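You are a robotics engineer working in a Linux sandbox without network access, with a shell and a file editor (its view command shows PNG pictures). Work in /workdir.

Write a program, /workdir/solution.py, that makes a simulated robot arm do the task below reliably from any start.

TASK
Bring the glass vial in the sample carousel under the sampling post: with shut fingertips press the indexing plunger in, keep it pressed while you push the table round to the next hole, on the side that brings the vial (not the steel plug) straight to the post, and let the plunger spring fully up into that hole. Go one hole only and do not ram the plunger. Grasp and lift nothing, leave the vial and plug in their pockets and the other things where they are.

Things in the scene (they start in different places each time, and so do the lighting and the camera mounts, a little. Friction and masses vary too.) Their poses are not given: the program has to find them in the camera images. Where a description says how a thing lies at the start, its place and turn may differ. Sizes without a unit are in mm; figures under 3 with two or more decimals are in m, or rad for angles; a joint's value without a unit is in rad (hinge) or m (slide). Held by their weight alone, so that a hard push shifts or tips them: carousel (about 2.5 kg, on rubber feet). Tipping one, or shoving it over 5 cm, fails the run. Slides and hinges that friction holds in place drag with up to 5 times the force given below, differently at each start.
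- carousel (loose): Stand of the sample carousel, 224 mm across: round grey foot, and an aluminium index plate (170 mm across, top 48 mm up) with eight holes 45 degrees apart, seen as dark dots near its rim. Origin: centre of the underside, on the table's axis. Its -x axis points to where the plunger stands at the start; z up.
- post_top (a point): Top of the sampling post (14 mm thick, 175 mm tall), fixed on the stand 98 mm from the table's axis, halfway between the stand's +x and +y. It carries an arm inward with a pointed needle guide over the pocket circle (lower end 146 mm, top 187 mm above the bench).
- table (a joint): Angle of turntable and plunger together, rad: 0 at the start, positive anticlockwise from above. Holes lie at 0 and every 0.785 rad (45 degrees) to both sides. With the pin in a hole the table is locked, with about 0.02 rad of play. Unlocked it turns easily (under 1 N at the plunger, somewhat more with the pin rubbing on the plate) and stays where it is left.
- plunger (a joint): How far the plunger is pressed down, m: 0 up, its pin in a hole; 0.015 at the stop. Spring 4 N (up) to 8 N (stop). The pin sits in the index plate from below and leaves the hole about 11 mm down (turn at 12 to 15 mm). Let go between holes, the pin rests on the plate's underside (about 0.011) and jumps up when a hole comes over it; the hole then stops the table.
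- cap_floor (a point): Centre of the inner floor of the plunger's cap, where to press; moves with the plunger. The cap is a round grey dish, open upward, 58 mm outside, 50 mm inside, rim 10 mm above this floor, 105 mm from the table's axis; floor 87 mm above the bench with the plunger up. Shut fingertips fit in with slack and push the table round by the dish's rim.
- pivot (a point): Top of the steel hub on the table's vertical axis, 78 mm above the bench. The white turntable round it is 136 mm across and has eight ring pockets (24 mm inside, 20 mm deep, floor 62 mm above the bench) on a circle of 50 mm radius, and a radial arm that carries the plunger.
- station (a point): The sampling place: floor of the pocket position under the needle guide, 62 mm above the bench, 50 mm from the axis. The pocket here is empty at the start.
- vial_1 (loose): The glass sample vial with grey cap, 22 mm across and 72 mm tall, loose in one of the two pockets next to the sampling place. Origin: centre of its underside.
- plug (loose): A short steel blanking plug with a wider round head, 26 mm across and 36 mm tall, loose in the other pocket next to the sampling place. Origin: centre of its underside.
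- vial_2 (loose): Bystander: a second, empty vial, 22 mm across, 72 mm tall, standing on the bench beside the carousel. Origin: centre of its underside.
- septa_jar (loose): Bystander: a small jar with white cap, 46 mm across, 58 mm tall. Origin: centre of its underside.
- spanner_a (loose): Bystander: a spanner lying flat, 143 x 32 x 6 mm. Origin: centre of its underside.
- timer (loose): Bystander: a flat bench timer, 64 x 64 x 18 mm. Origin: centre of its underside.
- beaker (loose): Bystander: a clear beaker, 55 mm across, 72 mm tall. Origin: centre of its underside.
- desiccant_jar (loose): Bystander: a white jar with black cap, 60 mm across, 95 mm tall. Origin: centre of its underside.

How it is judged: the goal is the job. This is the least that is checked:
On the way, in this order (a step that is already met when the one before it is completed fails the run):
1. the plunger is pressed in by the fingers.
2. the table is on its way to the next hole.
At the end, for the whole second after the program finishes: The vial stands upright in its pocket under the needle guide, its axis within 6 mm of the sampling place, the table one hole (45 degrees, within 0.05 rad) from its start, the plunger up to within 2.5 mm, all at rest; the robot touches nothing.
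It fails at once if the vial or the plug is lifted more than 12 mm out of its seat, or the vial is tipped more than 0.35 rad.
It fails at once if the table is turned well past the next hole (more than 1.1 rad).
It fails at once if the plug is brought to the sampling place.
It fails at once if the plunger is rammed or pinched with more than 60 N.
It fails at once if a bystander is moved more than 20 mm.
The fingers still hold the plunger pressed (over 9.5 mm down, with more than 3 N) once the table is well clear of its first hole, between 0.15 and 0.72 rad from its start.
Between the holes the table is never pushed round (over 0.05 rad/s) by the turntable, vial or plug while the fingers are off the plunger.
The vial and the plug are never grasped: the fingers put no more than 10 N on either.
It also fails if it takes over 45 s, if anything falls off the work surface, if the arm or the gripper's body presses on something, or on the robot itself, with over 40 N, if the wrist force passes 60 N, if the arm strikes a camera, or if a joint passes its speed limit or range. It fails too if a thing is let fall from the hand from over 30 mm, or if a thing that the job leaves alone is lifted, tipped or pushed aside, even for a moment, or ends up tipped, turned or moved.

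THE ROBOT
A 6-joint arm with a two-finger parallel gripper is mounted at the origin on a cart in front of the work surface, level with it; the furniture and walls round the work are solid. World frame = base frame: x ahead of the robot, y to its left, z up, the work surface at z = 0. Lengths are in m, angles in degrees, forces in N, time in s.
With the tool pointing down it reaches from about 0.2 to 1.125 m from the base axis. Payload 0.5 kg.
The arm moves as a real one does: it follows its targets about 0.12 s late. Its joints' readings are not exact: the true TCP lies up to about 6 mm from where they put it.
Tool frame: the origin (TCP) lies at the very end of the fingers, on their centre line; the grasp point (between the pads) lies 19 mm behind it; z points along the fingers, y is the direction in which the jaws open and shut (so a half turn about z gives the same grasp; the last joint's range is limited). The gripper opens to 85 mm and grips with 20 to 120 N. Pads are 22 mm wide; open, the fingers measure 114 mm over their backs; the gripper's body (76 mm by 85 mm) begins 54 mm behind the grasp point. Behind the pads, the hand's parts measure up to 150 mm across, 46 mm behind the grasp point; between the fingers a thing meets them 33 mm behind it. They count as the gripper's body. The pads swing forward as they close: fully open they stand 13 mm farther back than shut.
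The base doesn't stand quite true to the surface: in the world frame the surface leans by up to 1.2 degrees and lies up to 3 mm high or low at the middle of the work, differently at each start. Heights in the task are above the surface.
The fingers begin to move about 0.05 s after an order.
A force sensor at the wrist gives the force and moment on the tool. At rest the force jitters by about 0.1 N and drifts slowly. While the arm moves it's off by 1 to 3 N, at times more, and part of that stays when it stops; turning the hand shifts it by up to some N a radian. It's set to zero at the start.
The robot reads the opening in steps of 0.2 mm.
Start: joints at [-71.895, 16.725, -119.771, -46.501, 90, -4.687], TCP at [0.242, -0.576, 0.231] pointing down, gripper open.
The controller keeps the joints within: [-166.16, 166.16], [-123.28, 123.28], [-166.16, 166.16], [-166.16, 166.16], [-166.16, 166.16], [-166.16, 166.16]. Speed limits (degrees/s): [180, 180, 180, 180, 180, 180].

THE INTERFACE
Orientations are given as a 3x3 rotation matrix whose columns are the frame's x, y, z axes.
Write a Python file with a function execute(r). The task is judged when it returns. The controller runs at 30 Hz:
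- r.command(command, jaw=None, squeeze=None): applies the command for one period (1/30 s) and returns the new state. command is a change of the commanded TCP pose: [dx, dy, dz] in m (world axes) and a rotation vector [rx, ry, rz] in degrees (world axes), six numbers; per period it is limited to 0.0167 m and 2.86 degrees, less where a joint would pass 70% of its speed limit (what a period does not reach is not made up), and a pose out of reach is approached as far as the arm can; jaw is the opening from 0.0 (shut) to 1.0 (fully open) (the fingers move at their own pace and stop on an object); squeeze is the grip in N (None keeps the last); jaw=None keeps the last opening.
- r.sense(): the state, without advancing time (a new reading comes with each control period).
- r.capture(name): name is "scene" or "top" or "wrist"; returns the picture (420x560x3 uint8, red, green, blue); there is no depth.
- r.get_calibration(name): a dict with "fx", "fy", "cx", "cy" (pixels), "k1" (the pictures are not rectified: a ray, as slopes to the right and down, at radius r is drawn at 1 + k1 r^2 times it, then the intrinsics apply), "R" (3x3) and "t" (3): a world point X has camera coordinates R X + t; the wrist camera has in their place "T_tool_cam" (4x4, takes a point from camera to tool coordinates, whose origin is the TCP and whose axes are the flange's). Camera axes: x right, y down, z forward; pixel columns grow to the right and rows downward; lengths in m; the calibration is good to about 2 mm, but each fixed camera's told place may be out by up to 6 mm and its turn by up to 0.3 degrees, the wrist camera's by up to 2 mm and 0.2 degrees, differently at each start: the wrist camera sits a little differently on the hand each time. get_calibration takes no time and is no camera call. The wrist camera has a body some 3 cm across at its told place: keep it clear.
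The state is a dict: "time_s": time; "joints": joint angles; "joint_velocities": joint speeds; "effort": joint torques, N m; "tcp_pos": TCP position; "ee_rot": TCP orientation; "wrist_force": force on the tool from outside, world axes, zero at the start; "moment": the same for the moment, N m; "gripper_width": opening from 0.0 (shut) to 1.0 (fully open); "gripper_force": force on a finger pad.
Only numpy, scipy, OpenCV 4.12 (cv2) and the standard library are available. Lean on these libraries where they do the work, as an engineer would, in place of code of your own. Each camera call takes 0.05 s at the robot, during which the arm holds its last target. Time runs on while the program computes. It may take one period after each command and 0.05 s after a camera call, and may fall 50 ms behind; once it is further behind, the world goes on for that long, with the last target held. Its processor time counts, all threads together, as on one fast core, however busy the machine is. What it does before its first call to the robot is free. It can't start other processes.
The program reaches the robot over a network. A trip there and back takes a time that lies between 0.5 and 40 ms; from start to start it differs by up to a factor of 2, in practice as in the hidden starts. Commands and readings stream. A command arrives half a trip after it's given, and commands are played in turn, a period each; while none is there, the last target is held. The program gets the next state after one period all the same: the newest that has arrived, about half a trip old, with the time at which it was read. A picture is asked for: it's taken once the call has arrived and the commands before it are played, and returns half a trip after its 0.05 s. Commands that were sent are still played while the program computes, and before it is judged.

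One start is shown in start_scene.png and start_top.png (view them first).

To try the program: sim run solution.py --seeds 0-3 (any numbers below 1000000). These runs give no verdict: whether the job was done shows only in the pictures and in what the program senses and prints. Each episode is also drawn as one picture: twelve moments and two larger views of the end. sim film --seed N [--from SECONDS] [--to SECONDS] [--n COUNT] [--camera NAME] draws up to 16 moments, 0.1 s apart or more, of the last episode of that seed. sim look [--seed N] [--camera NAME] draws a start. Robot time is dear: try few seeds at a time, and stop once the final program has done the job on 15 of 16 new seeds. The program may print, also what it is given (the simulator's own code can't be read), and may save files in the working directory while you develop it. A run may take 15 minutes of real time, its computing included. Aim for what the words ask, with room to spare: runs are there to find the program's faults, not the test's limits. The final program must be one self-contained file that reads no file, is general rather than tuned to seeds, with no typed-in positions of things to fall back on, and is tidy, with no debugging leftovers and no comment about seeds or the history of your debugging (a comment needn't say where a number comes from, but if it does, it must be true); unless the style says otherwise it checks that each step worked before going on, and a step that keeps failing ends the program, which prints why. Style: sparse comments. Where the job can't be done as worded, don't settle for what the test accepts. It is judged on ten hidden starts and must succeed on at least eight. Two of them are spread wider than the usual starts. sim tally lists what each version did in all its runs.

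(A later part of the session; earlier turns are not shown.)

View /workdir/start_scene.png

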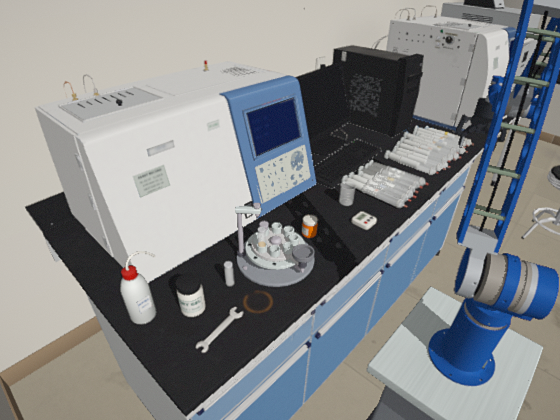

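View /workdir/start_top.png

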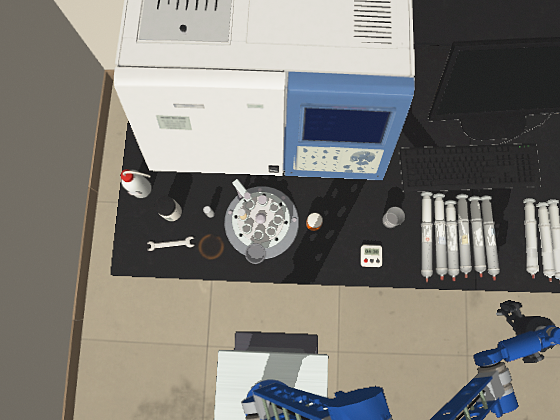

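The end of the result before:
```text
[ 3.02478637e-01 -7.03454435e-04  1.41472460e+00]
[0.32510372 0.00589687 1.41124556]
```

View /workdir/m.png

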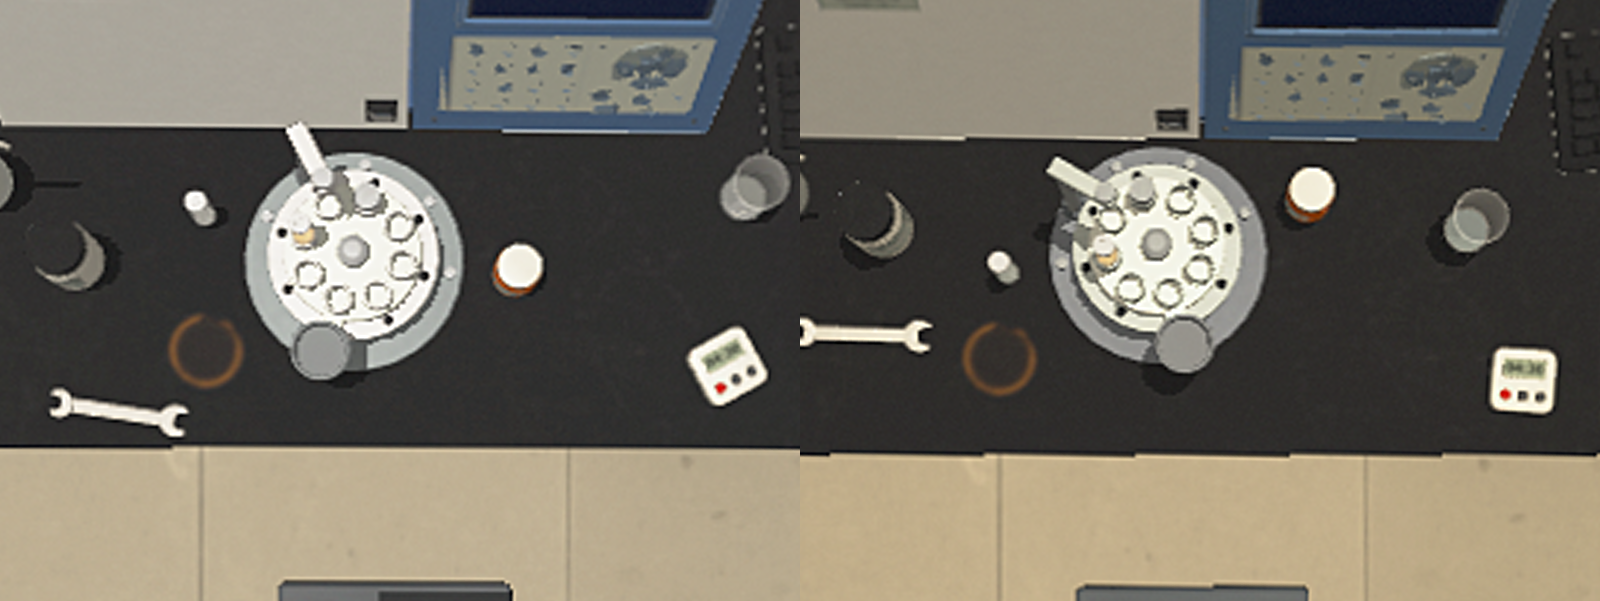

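```bash
cd /workdir; cat > common.py <<'E'
import numpy as np, cv2
from scipy.spatial.transform import Rotation as Rot
DT=1/30
class View:
    def __init__(s,img,cal,state=None):
        s.img=img; s.cal=cal; s.gray=cv2.cvtColor(img,cv2.COLOR_RGB2GRAY).astype('f4')
        if state is None: s.R,s.t=cal['R'],cal['t']
        else:
            T=np.eye(4); T[:3,:3]=state['ee_rot']; T[:3,3]=state['tcp_pos']
            T=np.linalg.inv(T@cal['T_tool_cam']); s.R,s.t=T[:3,:3],T[:3,3]
    def project(s,P):
        c=s.cal; Q=P@s.R.T+s.t; u=Q[...,:2]/Q[...,2:]
        u=u*(1+c['k1']*(u**2).sum(-1,keepdims=True))
        return u*[c['fx'],c['fy']]+[c['cx'],c['cy']]
    def sample(s,P,img=None):
        u=s.project(P).astype('f4')
        return cv2.remap(s.gray if img is None else img,u[...,0],u[...,1],cv2.INTER_LINEAR)
def ring(c,r,z,a):
    return np.stack(np.broadcast_arrays(c[0]+r*np.cos(a),c[1]+r*np.sin(a),z),-1)
def coarse(v):
    st=0.003
    xs=np.arange(0.15,1.0,st); ys=np.arange(-0.6,0.6,st)
    X,Y=np.meshgrid(xs,ys,indexing='ij')
    g=np.log(v.sample(np.stack([X,Y,0*X+0.012],-1))+20)
    g=cv2.GaussianBlur(g,(0,0),1)
    gx,gy=np.gradient(g); n=np.hypot(gx,gy)+0.05
    k=np.arange(-42,43)*st; KX,KY=np.meshgrid(k,k,indexing='ij'); KR=np.hypot(KX,KY)+1e-9
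    w=np.exp(-0.5*((KR-0.112)/st)**2); w/=w.sum()
    sc=-cv2.filter2D(gx/n,-1,w*KX/KR)-cv2.filter2D(gy/n,-1,w*KY/KR)
    i,j=np.unravel_index(sc.argmax(),sc.shape); c=np.array([xs[i],ys[j]])
    yaws=np.radians(np.arange(-90,90,1.)); a=np.radians(np.arange(0,360,10))
    cc=c[:,None,None]-0.105*np.array([np.cos(yaws),np.sin(yaws)])[...,None]
    d=np.log(v.sample(ring(cc,0.024,0.097,a))+20)-np.log(v.sample(ring(cc,0.034,0.097,a))+20)
    s2=np.clip(d,0,.6).mean(1)
    return c,yaws[s2.argmax()],sc.max(),s2.max()
def down(yaw,tilt=0):
    return (Rot.from_euler('z',yaw)*Rot.from_euler('y',-tilt)*Rot.from_euler('x',np.pi)).as_matrix()
class Arm:
    def __init__(s,r):
        s.r=r; s.s=r.sense(); s.p=s.s['tcp_pos'].copy(); s.R=s.s['ee_rot'].copy(); s.log=[]
    def step(s,p=None,R=None):
        p=s.p if p is None else p; R=s.R if R is None else R
        s.s=s.r.command(np.r_[p-s.p,Rot.from_matrix(R@s.R.T).as_rotvec(degrees=True)],jaw=0.0)
        s.p=np.array(p); s.R=R; s.log.append((s.p,s.s))
    def move(s,p,R=None,v=0.25,w=45):
        R=s.R if R is None else R; p0,R0=s.p,s.R; p=np.array(p)
        rv=Rot.from_matrix(R@R0.T).as_rotvec()
        n=int(max(np.linalg.norm(p-p0)/v,np.degrees(np.linalg.norm(rv))/w,0.5)/DT)+1
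        for i in range(1,n+1):
            f=0.5-0.5*np.cos(np.pi*i/n); s.step(p0+f*(p-p0),Rot.from_rotvec(f*rv).as_matrix()@R0)
    def wait(s,t):
        for _ in range(round(t/DT)): s.step()
E
cat > t1.py <<'E'
from common import *
import pickle,glob
for f in sorted(glob.glob('d/p0*')):
    d=pickle.load(open(f,'rb')); print(coarse(View(*d['top'])))
E
python3 t1.py
cat common.py > probe1.py; cat >> probe1.py <<'E'
import pickle,time
def execute(r):
    np.set_printoptions(precision=4, suppress=True)
    d={n:(r.capture(n),r.get_calibration(n)) for n in ('top','scene')}
    c,yaw,a,b=coarse(View(*d['top'])); print(c,yaw,a,b)
    arm=Arm(r); d['w']=[]
    def snap():
        arm.wait(0.5); im=r.capture('wrist'); arm.step(); d['w'].append((im,r.get_calibration('wrist'),arm.s)); print(arm.s['time_s'],arm.s['tcp_pos']-arm.p,arm.s['joints'],arm.s['wrist_force'])
    u=np.array([np.cos(yaw),np.sin(yaw)]); cap=c-0.105*u
    arm.move([0.33,-0.4,0.28],down(-0.8))
    arm.move([*cap,0.24],down(yaw,np.radians(18)));snap()
    arm.move([*cap,0.17],down(yaw,np.radians(18)));snap()
    arm.move([*cap,0.17],down(yaw));snap()
    arm.move([*cap,0.12],down(yaw));snap()
    arm.move([*cap,0.12],down(yaw+0.785));snap()
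    arm.move([*cap,0.12],down(yaw-0.785));snap()
    d['log']=arm.log
    pickle.dump(d,open('/workdir/d/p1_%d.pkl'%(time.time()*1000),'wb'))
E
sim run probe1.py --seeds 1-2
```

```text
(array([0.546, 0.048]), np.float64(-0.3141592653589793), np.float32(0.7392013), np.float32(0.3171597))
(array([0.549, 0.042]), np.float64(0.2792526803190927), np.float32(0.69786584), np.float32(0.33044258))
seed 1: ran (12.16 s)
  peaks (forces smoothed over 0.04 s; joint_speed as a share of its limit): {'wrist_N': 1.34, 'joint_speed': 0.47}
  printed:
    [0.549 0.042] 0.2792526803190927 0.69786584 0.33044258
    3.2833 [-0.0006 -0.0007  0.0005] [  -8.5009    1.4521 -148.9897  -76.9679   97.4205  -23.4164] [0.0891 0.8907 0.1722]
    4.4167 [ 0.0005 -0.0008  0.0011] [  -8.5013   15.343  -152.8562  -94.8161   97.4202  -23.4165] [0.0921 0.7857 0.2472]
    5.5417 [-0.0002 -0.0008  0.0006] [  -5.0085    9.4556 -143.7901  -63.3329   90.0562  -21.0181] [0.4212 0.8737 0.2112]
    6.6667 [ 0.0006 -0.0008  0.0016] [  -4.9912   17.6828 -145.9583  -73.8432   90.0487  -21.0053] [0.209  0.7616 0.2859]
    8.2583 [ 0.0001 -0.0005  0.001 ] [  -4.9912   17.7256 -145.9765  -73.7758   90.109   -66.0073] [-0.0844  1.0501  0.1543]
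    10.85 [-0.0001 -0.0011  0.0009] [  -4.991    17.7256 -145.9766  -73.747    89.9377   24.0319] [0.335  0.502  0.1127]
seed 2: ran (12.17 s)
  peaks (forces smoothed over 0.04 s; joint_speed as a share of its limit): {'wrist_N': 1.32, 'joint_speed': 0.5}
  printed:
    [ 0.555 -0.009] -0.22689280275926285 0.7215894 0.33968237
    3.3083 [-0.0005 -0.0008  0.0006] [  -3.3168    2.555  -148.5764  -78.9606   86.9903    9.2068] [ 0.1741 -0.2451  0.1792]
    4.4333 [ 0.0006 -0.0009  0.0012] [  -3.3169   16.2957 -152.2847  -96.5036   86.9847    9.2104] [0.1843 0.1392 0.1912]
    5.5583 [-0.0003 -0.0006  0.0006] [  -4.6836    9.8261 -143.2589  -63.1734   89.9429    8.3115] [-0.4316  0.4265  0.1015]
    6.6833 [ 0.0006 -0.0009  0.0016] [  -4.72     17.927  -145.3974  -73.5283   89.9754    8.2971] [-0.1467  0.2083 -0.2004]
    8.275 [ 0.0003 -0.001   0.0012] [  -4.7847   17.9714 -145.42    -73.5436   90.0854  -36.7472] [-0.0382  0.1438  0.0535]
    10.8667 [-0.0001 -0.0017  0.0009] [  -4.7848   17.9708 -145.4199  -73.4269   89.8802   53.3069] [ 0.044  -0.062  -0.0647]
seed 1 drawn, picture: /workdir/pics/film_4_1.png
seed 2 drawn, picture: /workdir/pics/film_4_2.png
2 run
```

```bash
cd /workdir; cat > t2.py <<'E'
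import pickle,glob,cv2,numpy as np
for k,f in enumerate(sorted(glob.glob('d/p1*'))):
    d=pickle.load(open(f,'rb')); im=[w[0][...,::-1] for w in d['w']]
    cv2.imwrite(f'm{k}.png',np.vstack([np.hstack(im[:3]),np.hstack(im[3:])]))
E
python3 t2.py
```

View /workdir/m0.png

View /workdir/m1.png

View /workdir/pics/film_4_1.png

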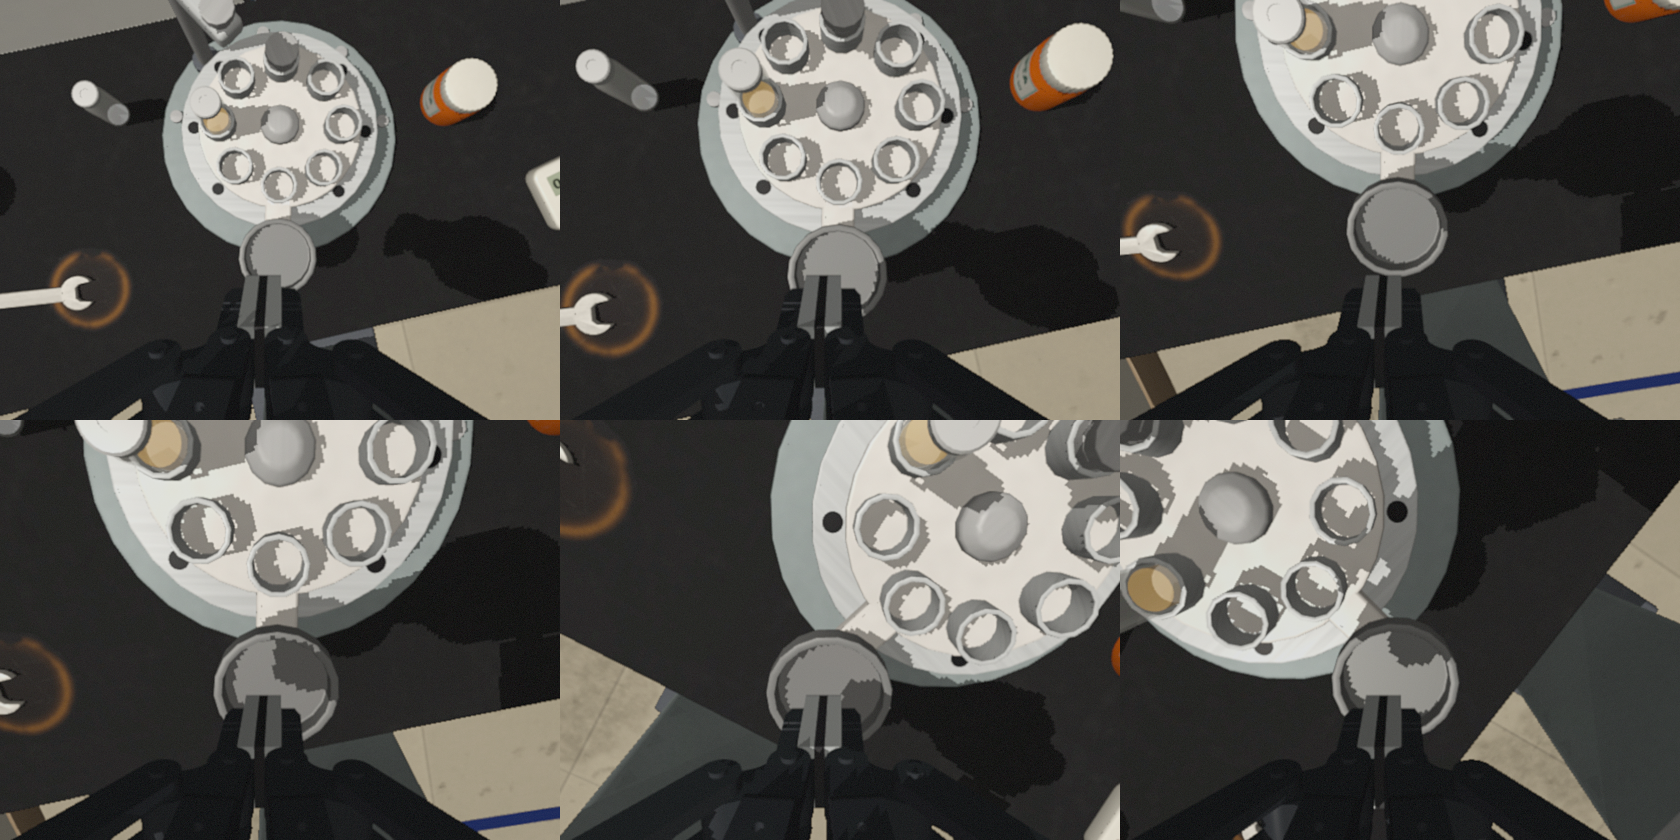

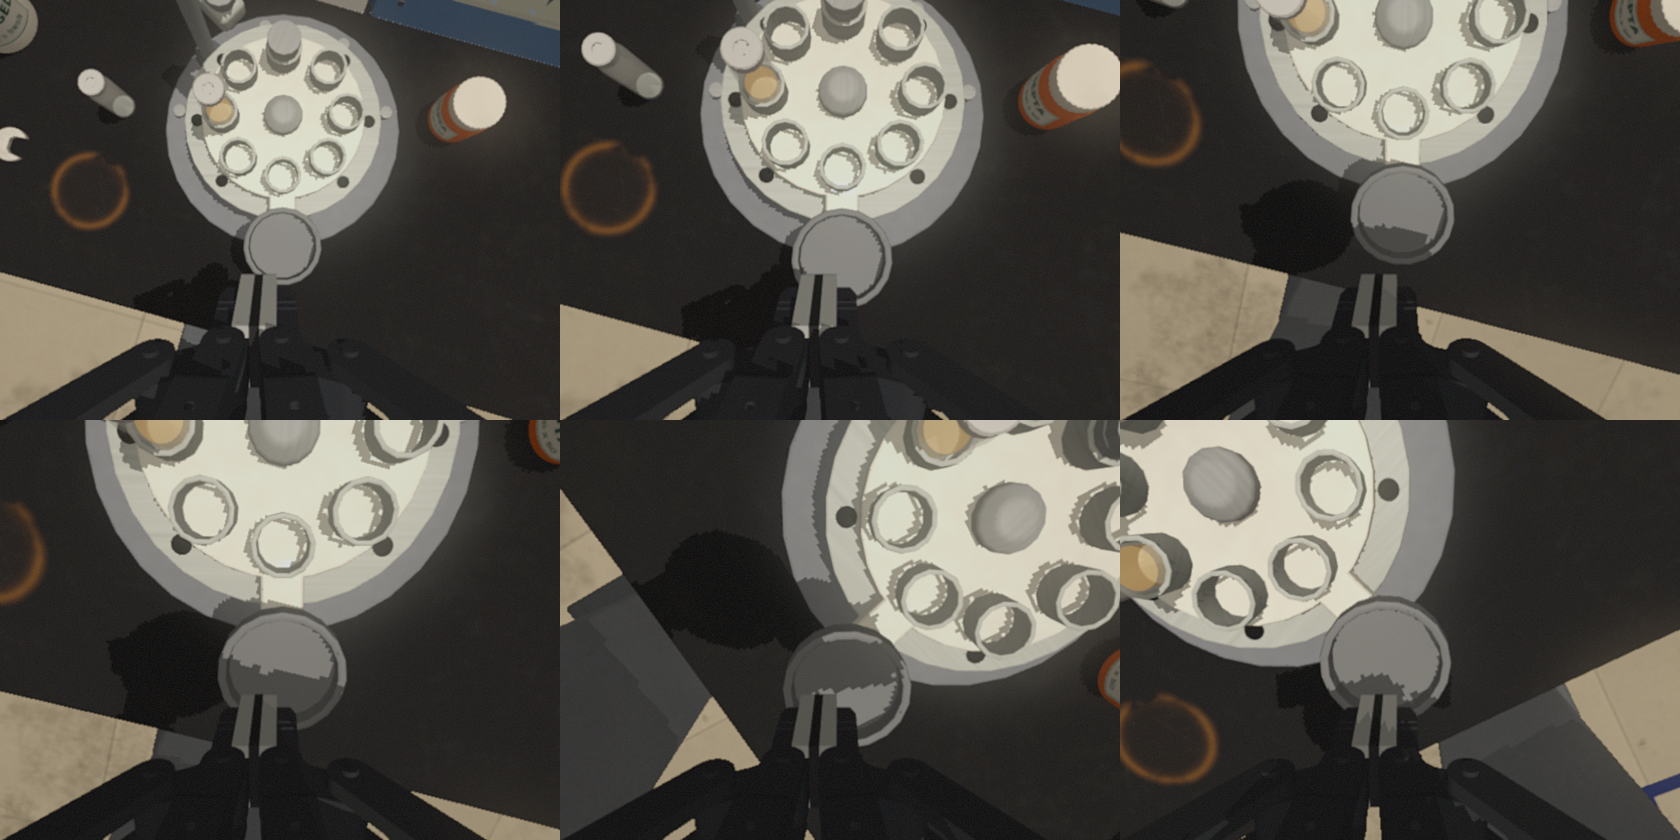

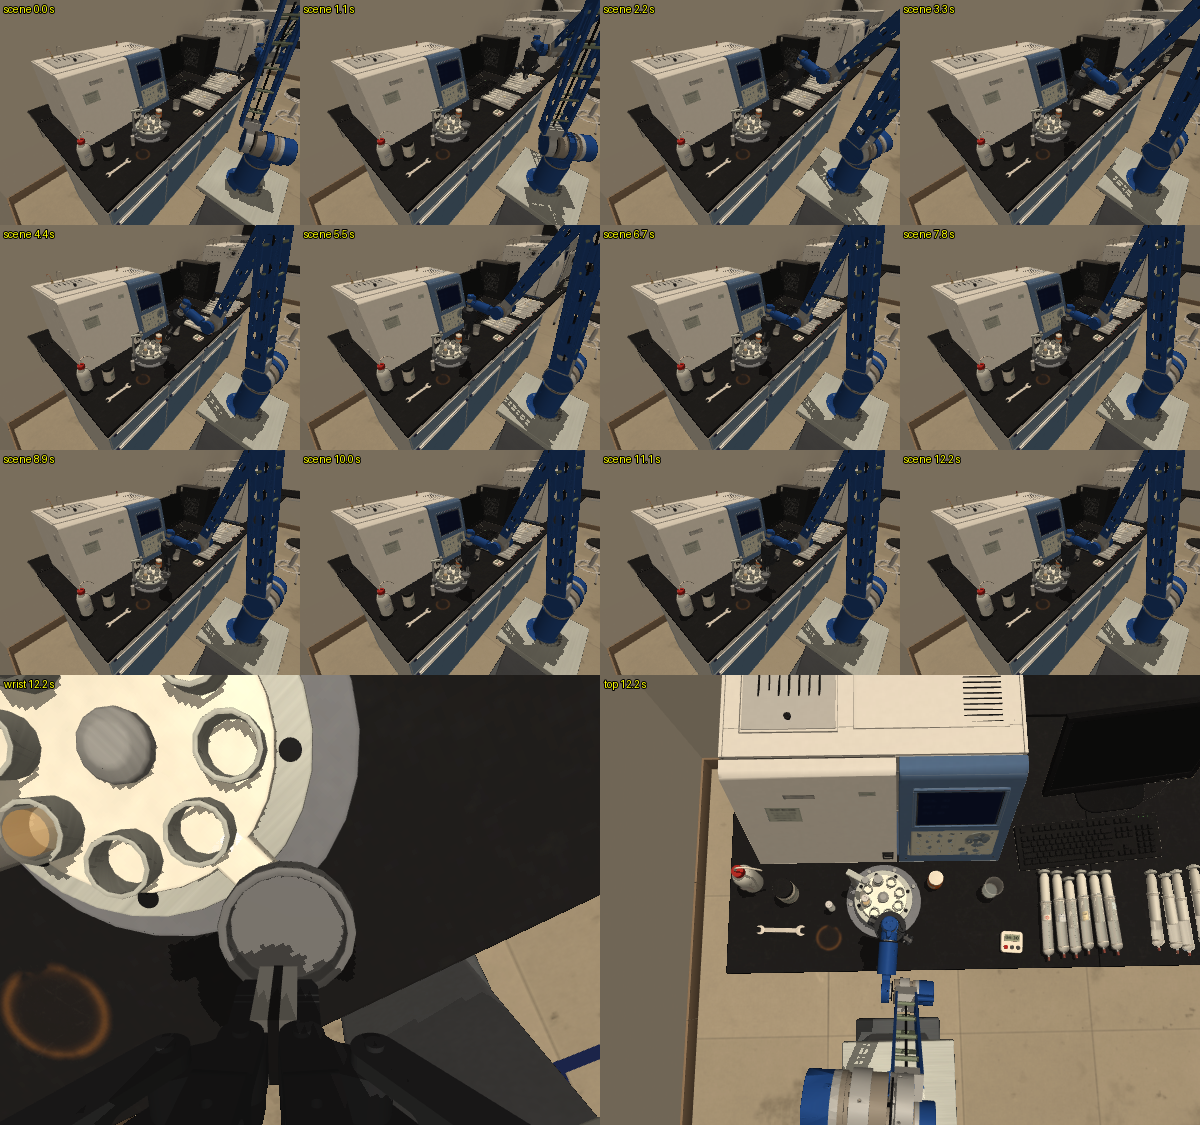

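```bash
cd /workdir; cat > t3.py <<'E'
from common import *
import pickle,glob
d=pickle.load(open(sorted(glob.glob('d/p1*'))[1],'rb'))
for w in d['w']:
    print(coarse(View(*w)))
a=cv2.resize(d['w'][1][0][0:320,120:440,::-1],None,fx=3,fy=3,interpolation=cv2.INTER_CUBIC)
b=cv2.resize(d['w'][5][0][20:340,40:360,::-1],None,fx=3,fy=3,interpolation=cv2.INTER_CUBIC)
cv2.imwrite('m.png',np.hstack([a,b]))
E
python3 t3.py
```

View /workdir/m.png

```text
(array([0.552, 0.033]), np.float64(0.2792526803190927), np.float32(0.62716854), np.float32(0.31608316))
(array([0.552, 0.033]), np.float64(0.2792526803190927), np.float32(0.5423727), np.float32(0.2910714))
(array([0.555, 0.033]), np.float64(0.29670597283903605), np.float32(0.3441232), np.float32(0.40818208))
(array([0.441, 0.075]), np.float64(1.117010721276371), np.float32(0.3621781), np.float32(0.2243734))
(array([ 0.513, -0.009]), np.float64(-1.2042771838760873), np.float32(0.392655), np.float32(0.225284))
(array([0.486, 0.057]), np.float64(0.29670597283903605), np.float32(0.42819482), np.float32(0.26306304))
```

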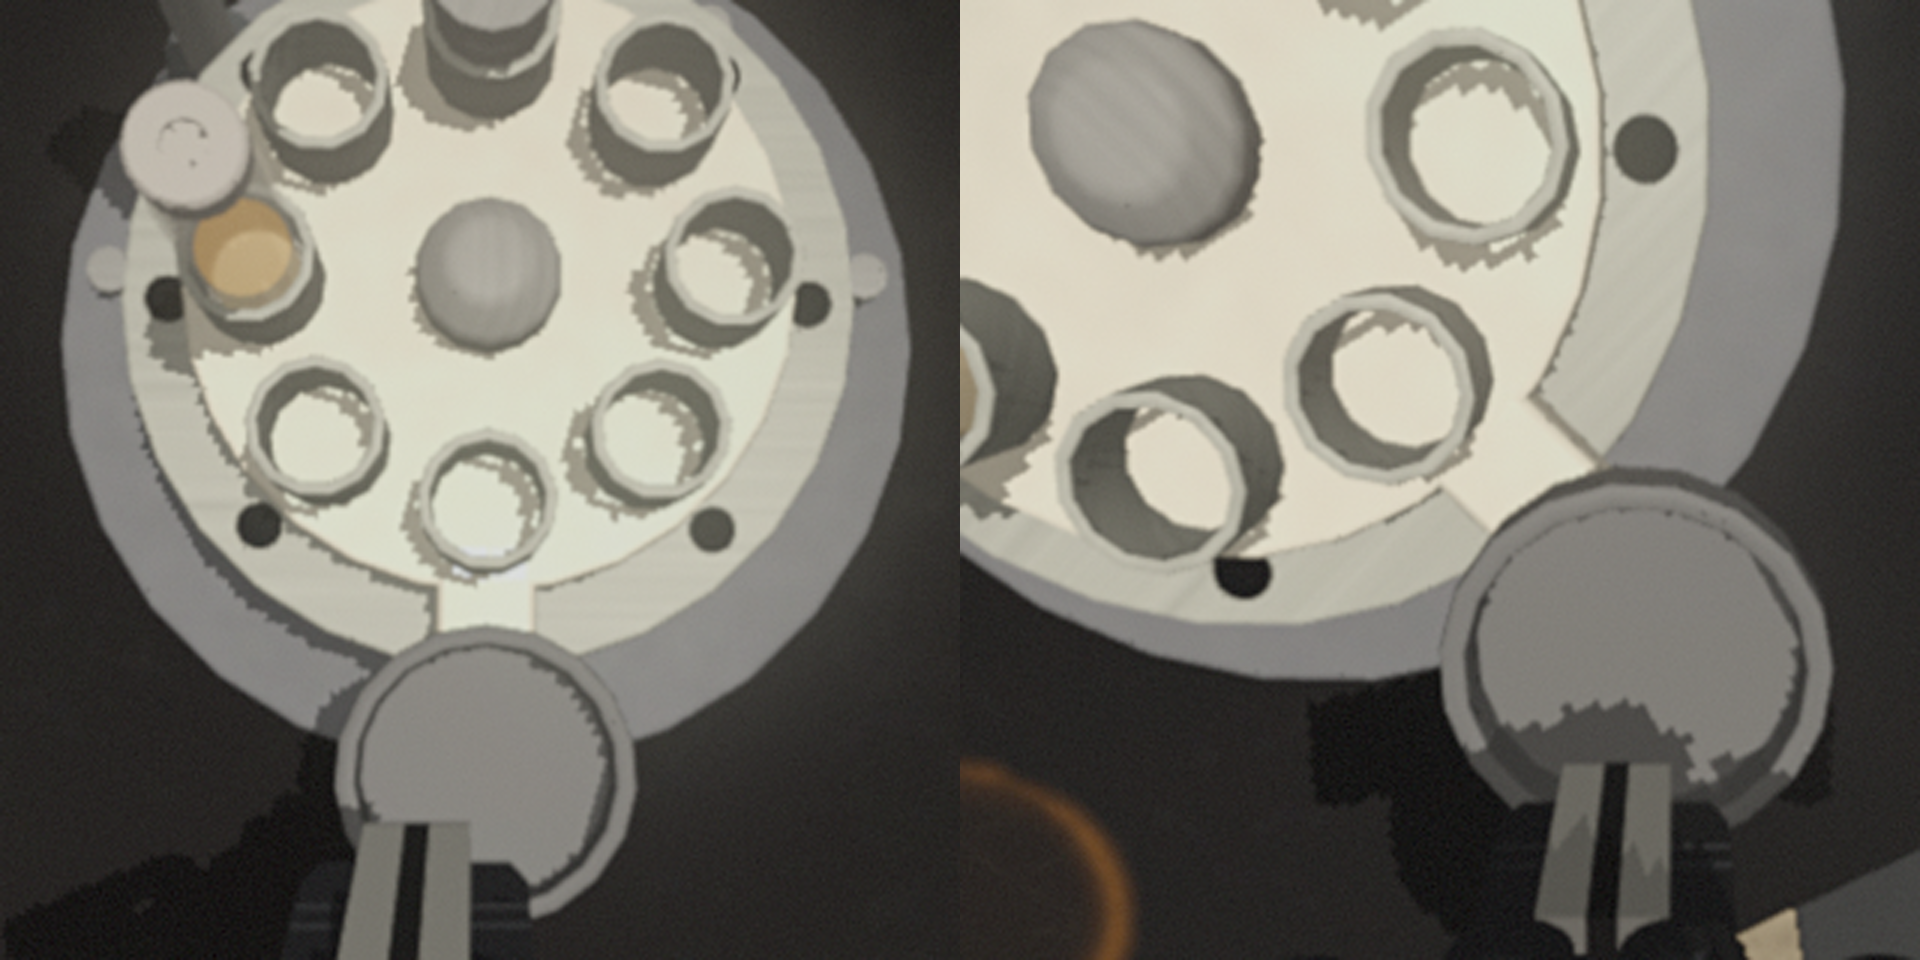

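```bash
cd /workdir; cat > fit.py <<'E'
from common import *
from scipy.optimize import least_squares
from scipy.ndimage import gaussian_filter1d
G=dict(foot_r=.1115,foot_z=.012,plate_r=.0847,hole_R=.076,hole_r=.005,pin=.012,pout=.0145,cin=.025,cout=.029,capR=.105,pz=.082)
def rims(G):
    out=[('foot',0,0,0,G['foot_r'],G['foot_z'],-1,0,120),('plate',0,0,0,G['plate_r'],.048,-1,0,90)]
    for k in range(8):
        a=k*np.pi/4
        out.append(('hole',0,G['hole_R'],a,G['hole_r'],.048,1,0,20))
        if k not in (0,2):
            out.append(('pin',1,.05,a,G['pin'],G['pz'],1,-1,24))
            out.append(('pout',1,.05,a,G['pout'],G['pz'],-1,1,24))
    out.append(('cout',2,G['capR'],np.pi,G['cout'],.097,-1,0,64))
    out.append(('cin',2,G['capR'],np.pi,G['cin'],.097,1,-1,64))
    rows=[];names=[]
    for nm,part,R,a,r,z,pol,face,n in out:
        b=np.arange(n)*2*np.pi/n
        rows.append(np.column_stack(np.broadcast_arrays(part,R,a,r,z,pol,face,b))); names+=[nm]*n
    return np.vstack(rows),np.array(names)
def frame(p): return (Rot.from_rotvec([p[4],p[5],0])*Rot.from_euler('z',p[3])).as_matrix()
def local(M,p):
    part,R,a,r,z,pol,face,b=M.T
    a=a+(part>0)*p[6]
    n=np.stack([np.cos(b),np.sin(b),0*b],-1)
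    return np.stack([R*np.cos(a),R*np.sin(a),z-(part==2)*p[7]],-1)+r[:,None]*n,n
def visible(v,M,p):
    P,n=local(M,p); F=frame(p); eye=(-v.R.T@v.t-p[:3])@F
    d=eye-P; ok=(M[:,6]==0)|(M[:,6]*(n*d).sum(1)/d[:,2]>0.06)
    sol=[(0,0,.068,.055,.062),(.105,np.pi+p[6],.029,.083-p[7],.097-p[7]),(.072,np.pi+p[6],.013,.055,.062),(.098,np.pi/4,.012,.012,.187),(.05,np.pi/4,.012,.146,.187),(.075,np.pi/4,.014,.17,.187),(0,0,.085,.047,.048)]
    sol+=[(.05,k*np.pi/4+p[6],.0145,.062,.134 if k in(0,2) else .082) for k in range(8)]
    for R,a,r,z0,z1 in sol:
        for z in np.linspace(z0,z1,2+int((z1-z0)/.02)):
            q=P[:,:2]+d[:,:2]*((z-P[:,2])/d[:,2])[:,None]
            ok&=~((P[:,2]<z1-.002)&(P[:,2]<z)&(np.hypot(q[:,0]-R*np.cos(a),q[:,1]-R*np.sin(a))<r+.001))
    W=P@F.T+p[:3]; u=v.project(W)
    ok&=(u>6).all(1)&(u<[553,413]).all(1)
    T=v.cal['T_tool_cam']; C=W@v.R.T+v.t; ray=C@T[:3,:3].T
    tip=T[:3,3]+ray*(-T[2,3]/ray[:,2:])
    ok&=~((tip[:,0]<.014)&(abs(tip[:,1])<.012+np.maximum(0,.014-tip[:,0])*1.5))&(tip[:,0]>-.02)
    return ok
def edges(v,M,p,reach):
    P,n=local(M,p); F=frame(p); s=np.arange(-reach-.0008,reach+.00081,.0002)
    W=(P[:,None]+s[:,None]*n[:,None])@F.T+p[:3]
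    g=gaussian_filter1d(v.sample(W),2,axis=1,order=1)*M[:,5:6]
    mid=g[:,1:-1]; pk=(mid>=g[:,:-2])&(mid>g[:,2:])&(abs(s[1:-1])<=reach)
    sc=np.where(pk,np.sqrt(np.maximum(mid,0))*np.exp(-.5*(s[1:-1]/reach)**2),0)
    j=sc.argmax(1)+1; i=np.arange(len(M)); a,b,c=g[i,j-1],g[i,j],g[i,j+1]
    ok=(sc.max(1)>0)&(b>1.2)
    off=s[j]+.0002*.5*(a-c)/np.minimum(a-2*b+c,-1e-6)
    return (P+off[:,None]*n)@F.T+p[:3],ok
def resid(v,M,p,E):
    P,n=local(M,p); F=frame(p); eye=(-v.R.T@v.t-p[:3])@F; d=(E-p[:3])@F-eye
    Q=eye+d*((P[:,2]-eye[2])/d[:,2])[:,None]
    return np.linalg.norm(Q-P+M[:,3:4]*n,axis=1)-M[:,3]
def fit(v,p0,sig,reaches=(.005,.003,.002,.0012,.001)):
    M0,names=rims(G); p=np.array(p0,float); p0=p.copy(); sig=np.array(sig)
    for reach in reaches:
        vis=visible(v,M0,p); M=M0[vis]; E,ok=edges(v,M,p,reach); M,E=M[ok],E[ok]
        sc=max(.0003,reach/5)
        def f(x):
            e=resid(v,M,p0+x*sig,E)/sc
            return np.r_[np.sign(e)*np.sqrt(np.log1p(e*e)),x]
        p=p0+sig*least_squares(f,(p-p0)/sig,method='lm',xtol=1e-4,ftol=1e-4).x
    e=resid(v,M,p,E)
    return p,(vis,ok,E,e,names[vis][ok],(abs(e)<.0006).sum()/vis.sum())
def draw(v,p,info):
    vis,ok,E,e,nm,q=info; im=cv2.resize(v.img[...,::-1],None,fx=2,fy=2,interpolation=cv2.INTER_CUBIC)
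    for u,ee in zip(v.project(E),e): cv2.circle(im,tuple(np.round(u*2+.5).astype(int)),2,(0,200,0) if abs(ee)<.0006 else (0,0,255),-1)
    return im
E
cat > t4.py <<'E'
from fit import *
import pickle,glob,time
np.set_printoptions(precision=2,suppress=True,linewidth=150)
V=[[View(*w) for w in pickle.load(open(f,'rb'))['w']] for f in sorted(glob.glob('d/p1*'))]
sig=[.01,.01,.005,.05,.012,.012,.01,.0002]
for it in range(4):
  D=[];ims=[]
  for vs in V:
    c,yaw,_,_=coarse(vs[0]); p=[*c,0,yaw,0,0,0,0]
    for v in vs:
        t=time.time(); p0=np.r_[p[:6],0,0]; p,info=fit(v,p0,sig); D.append((v,p,info)); ims.append(draw(v,p,info))
        if it in(0,3): print(p[:3]*1e3,np.degrees(p[3:7]),round(info[-1],2),len(info[3]),round(time.time()-t,2))
  keys=[k for k in G if k not in('capR',)]
  def f(x):
    g=dict(G); g.update({k:G[k]+x[i]*1e-3 for i,k in enumerate(keys)}); M0,_=rims(g); out=[]
    for j,(v,p,info) in enumerate(D):
        dx=x[len(keys)+7*j:][:7]; q=p+np.r_[dx*[1e-3,1e-3,1e-3,.01,.01,.01,.01],0]
        out.append(resid(v,M0[info[0]][info[1]],q,info[2])/.0003); out.append([q[2]/.003,q[4]/.01,q[5]/.01,q[6]/.01])
    return np.concatenate(out)
  x=least_squares(f,np.zeros(len(keys)+7*len(D)),loss='cauchy',max_nfev=15).x
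  G.update({k:G[k]+x[i]*1e-3 for i,k in enumerate(keys)}); print({k:round(float(G[k])*1e3,2) for k in G})
cv2.imwrite('m.png',np.vstack([np.hstack([ims[0],ims[2]]),np.hstack([ims[4],ims[11]])]))
E
python3 t4.py
```

View /workdir/m.png

```text
[550.73 -15.42  -6.22] [-14.2    0.7    0.22  -0.01] 0.71 352 0.06
[549.59 -15.06  -6.52] [-14.13   0.77   0.21  -0.1 ] 0.7 324 0.05
[550.86 -15.23  -3.76] [-14.28   0.49  -0.87   0.1 ] 0.83 267 0.05
[549.87 -14.69  -4.88] [-14.11   0.51  -0.92  -0.08] 0.82 227 0.05
[551.17 -15.95  -3.49] [-13.85   0.91  -1.02  -0.23] 0.83 222 0.06
[550.9 -13.6  -3.7] [-14.14   0.    -0.68   0.  ] 0.8 206 0.05
[554.97  33.45  -5.93] [15.39 -0.2   1.51  0.05] 0.7 377 0.06
[555.08  33.91  -4.8 ] [15.48 -0.03  1.16 -0.04] 0.68 329 0.06
[556.06  34.17  -2.65] [15.44  0.2   0.25 -0.02] 0.8 274 0.06
[555.27  34.32  -3.34] [15.53  0.12  0.24  0.03] 0.79 226 0.05
[555.29  33.17  -2.52] [15.67  0.61  0.48 -0.16] 0.8 214 0.04
[556.78  34.93  -2.61] [15.29 -0.46  0.2   0.27] 0.78 209 0.04
{'foot_r': 111.55, 'foot_z': 8.51, 'plate_r': 84.35, 'hole_R': 74.28, 'hole_r': 5.19, 'pin': 11.88, 'pout': 14.03, 'cin': 25.03, 'cout': 28.61, 'capR': 105.0, 'pz': 81.69}
{'foot_r': 111.5, 'foot_z': 8.19, 'plate_r': 84.26, 'hole_R': 74.07, 'hole_r': 5.24, 'pin': 11.89, 'pout': 14.02, 'cin': 25.02, 'cout': 28.55, 'capR': 105.0, 'pz': 81.51}
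{'foot_r': 111.46, 'foot_z': 8.24, 'plate_r': 84.25, 'hole_R': 74.06, 'hole_r': 5.24, 'pin': 11.89, 'pout': 14.02, 'cin': 25.02, 'cout': 28.56, 'capR': 105.0, 'pz': 81.45}
[550.65 -15.43  -3.24] [-14.21   0.47  -0.26   0.04] 0.95 365 0.05
[549.43 -15.05  -3.84] [-14.22   0.53  -0.21   0.07] 0.98 336 0.04
[550.1  -15.09  -2.78] [-14.16   0.62  -0.09  -0.03] 1.0 269 0.04
[549.13 -14.55  -3.77] [-14.12   0.63   0.01  -0.03] 1.0 228 0.03
[550.16 -16.13  -3.1 ] [-14.07   0.52  -0.14  -0.07] 0.98 227 0.04
[550.07 -12.97  -3.38] [-14.15   0.76  -0.09  -0.03] 0.97 219 0.04
[554.91  33.47  -2.94] [15.43 -0.15  1.02 -0.  ] 0.94 381 0.05
[554.67  33.71  -2.78] [15.46 -0.15  1.04 -0.03] 0.94 340 0.04
[555.31  33.91  -1.75] [15.45 -0.07  0.97 -0.04] 0.99 277 0.05
[554.37  34.04  -2.69] [15.44 -0.04  1.09 -0.02] 1.0 230 0.04
[554.55  32.5   -2.1 ] [15.5  -0.19  0.97 -0.02] 0.97 223 0.04
[555.87  35.14  -2.21] [15.41  0.08  1.01  0.02] 0.97 223 0.04
{'foot_r': 111.45, 'foot_z': 8.25, 'plate_r': 84.24, 'hole_R': 74.05, 'hole_r': 5.24, 'pin': 11.89, 'pout': 14.02, 'cin': 25.02, 'cout': 28.56, 'capR': 105.0, 'pz': 81.44}
```

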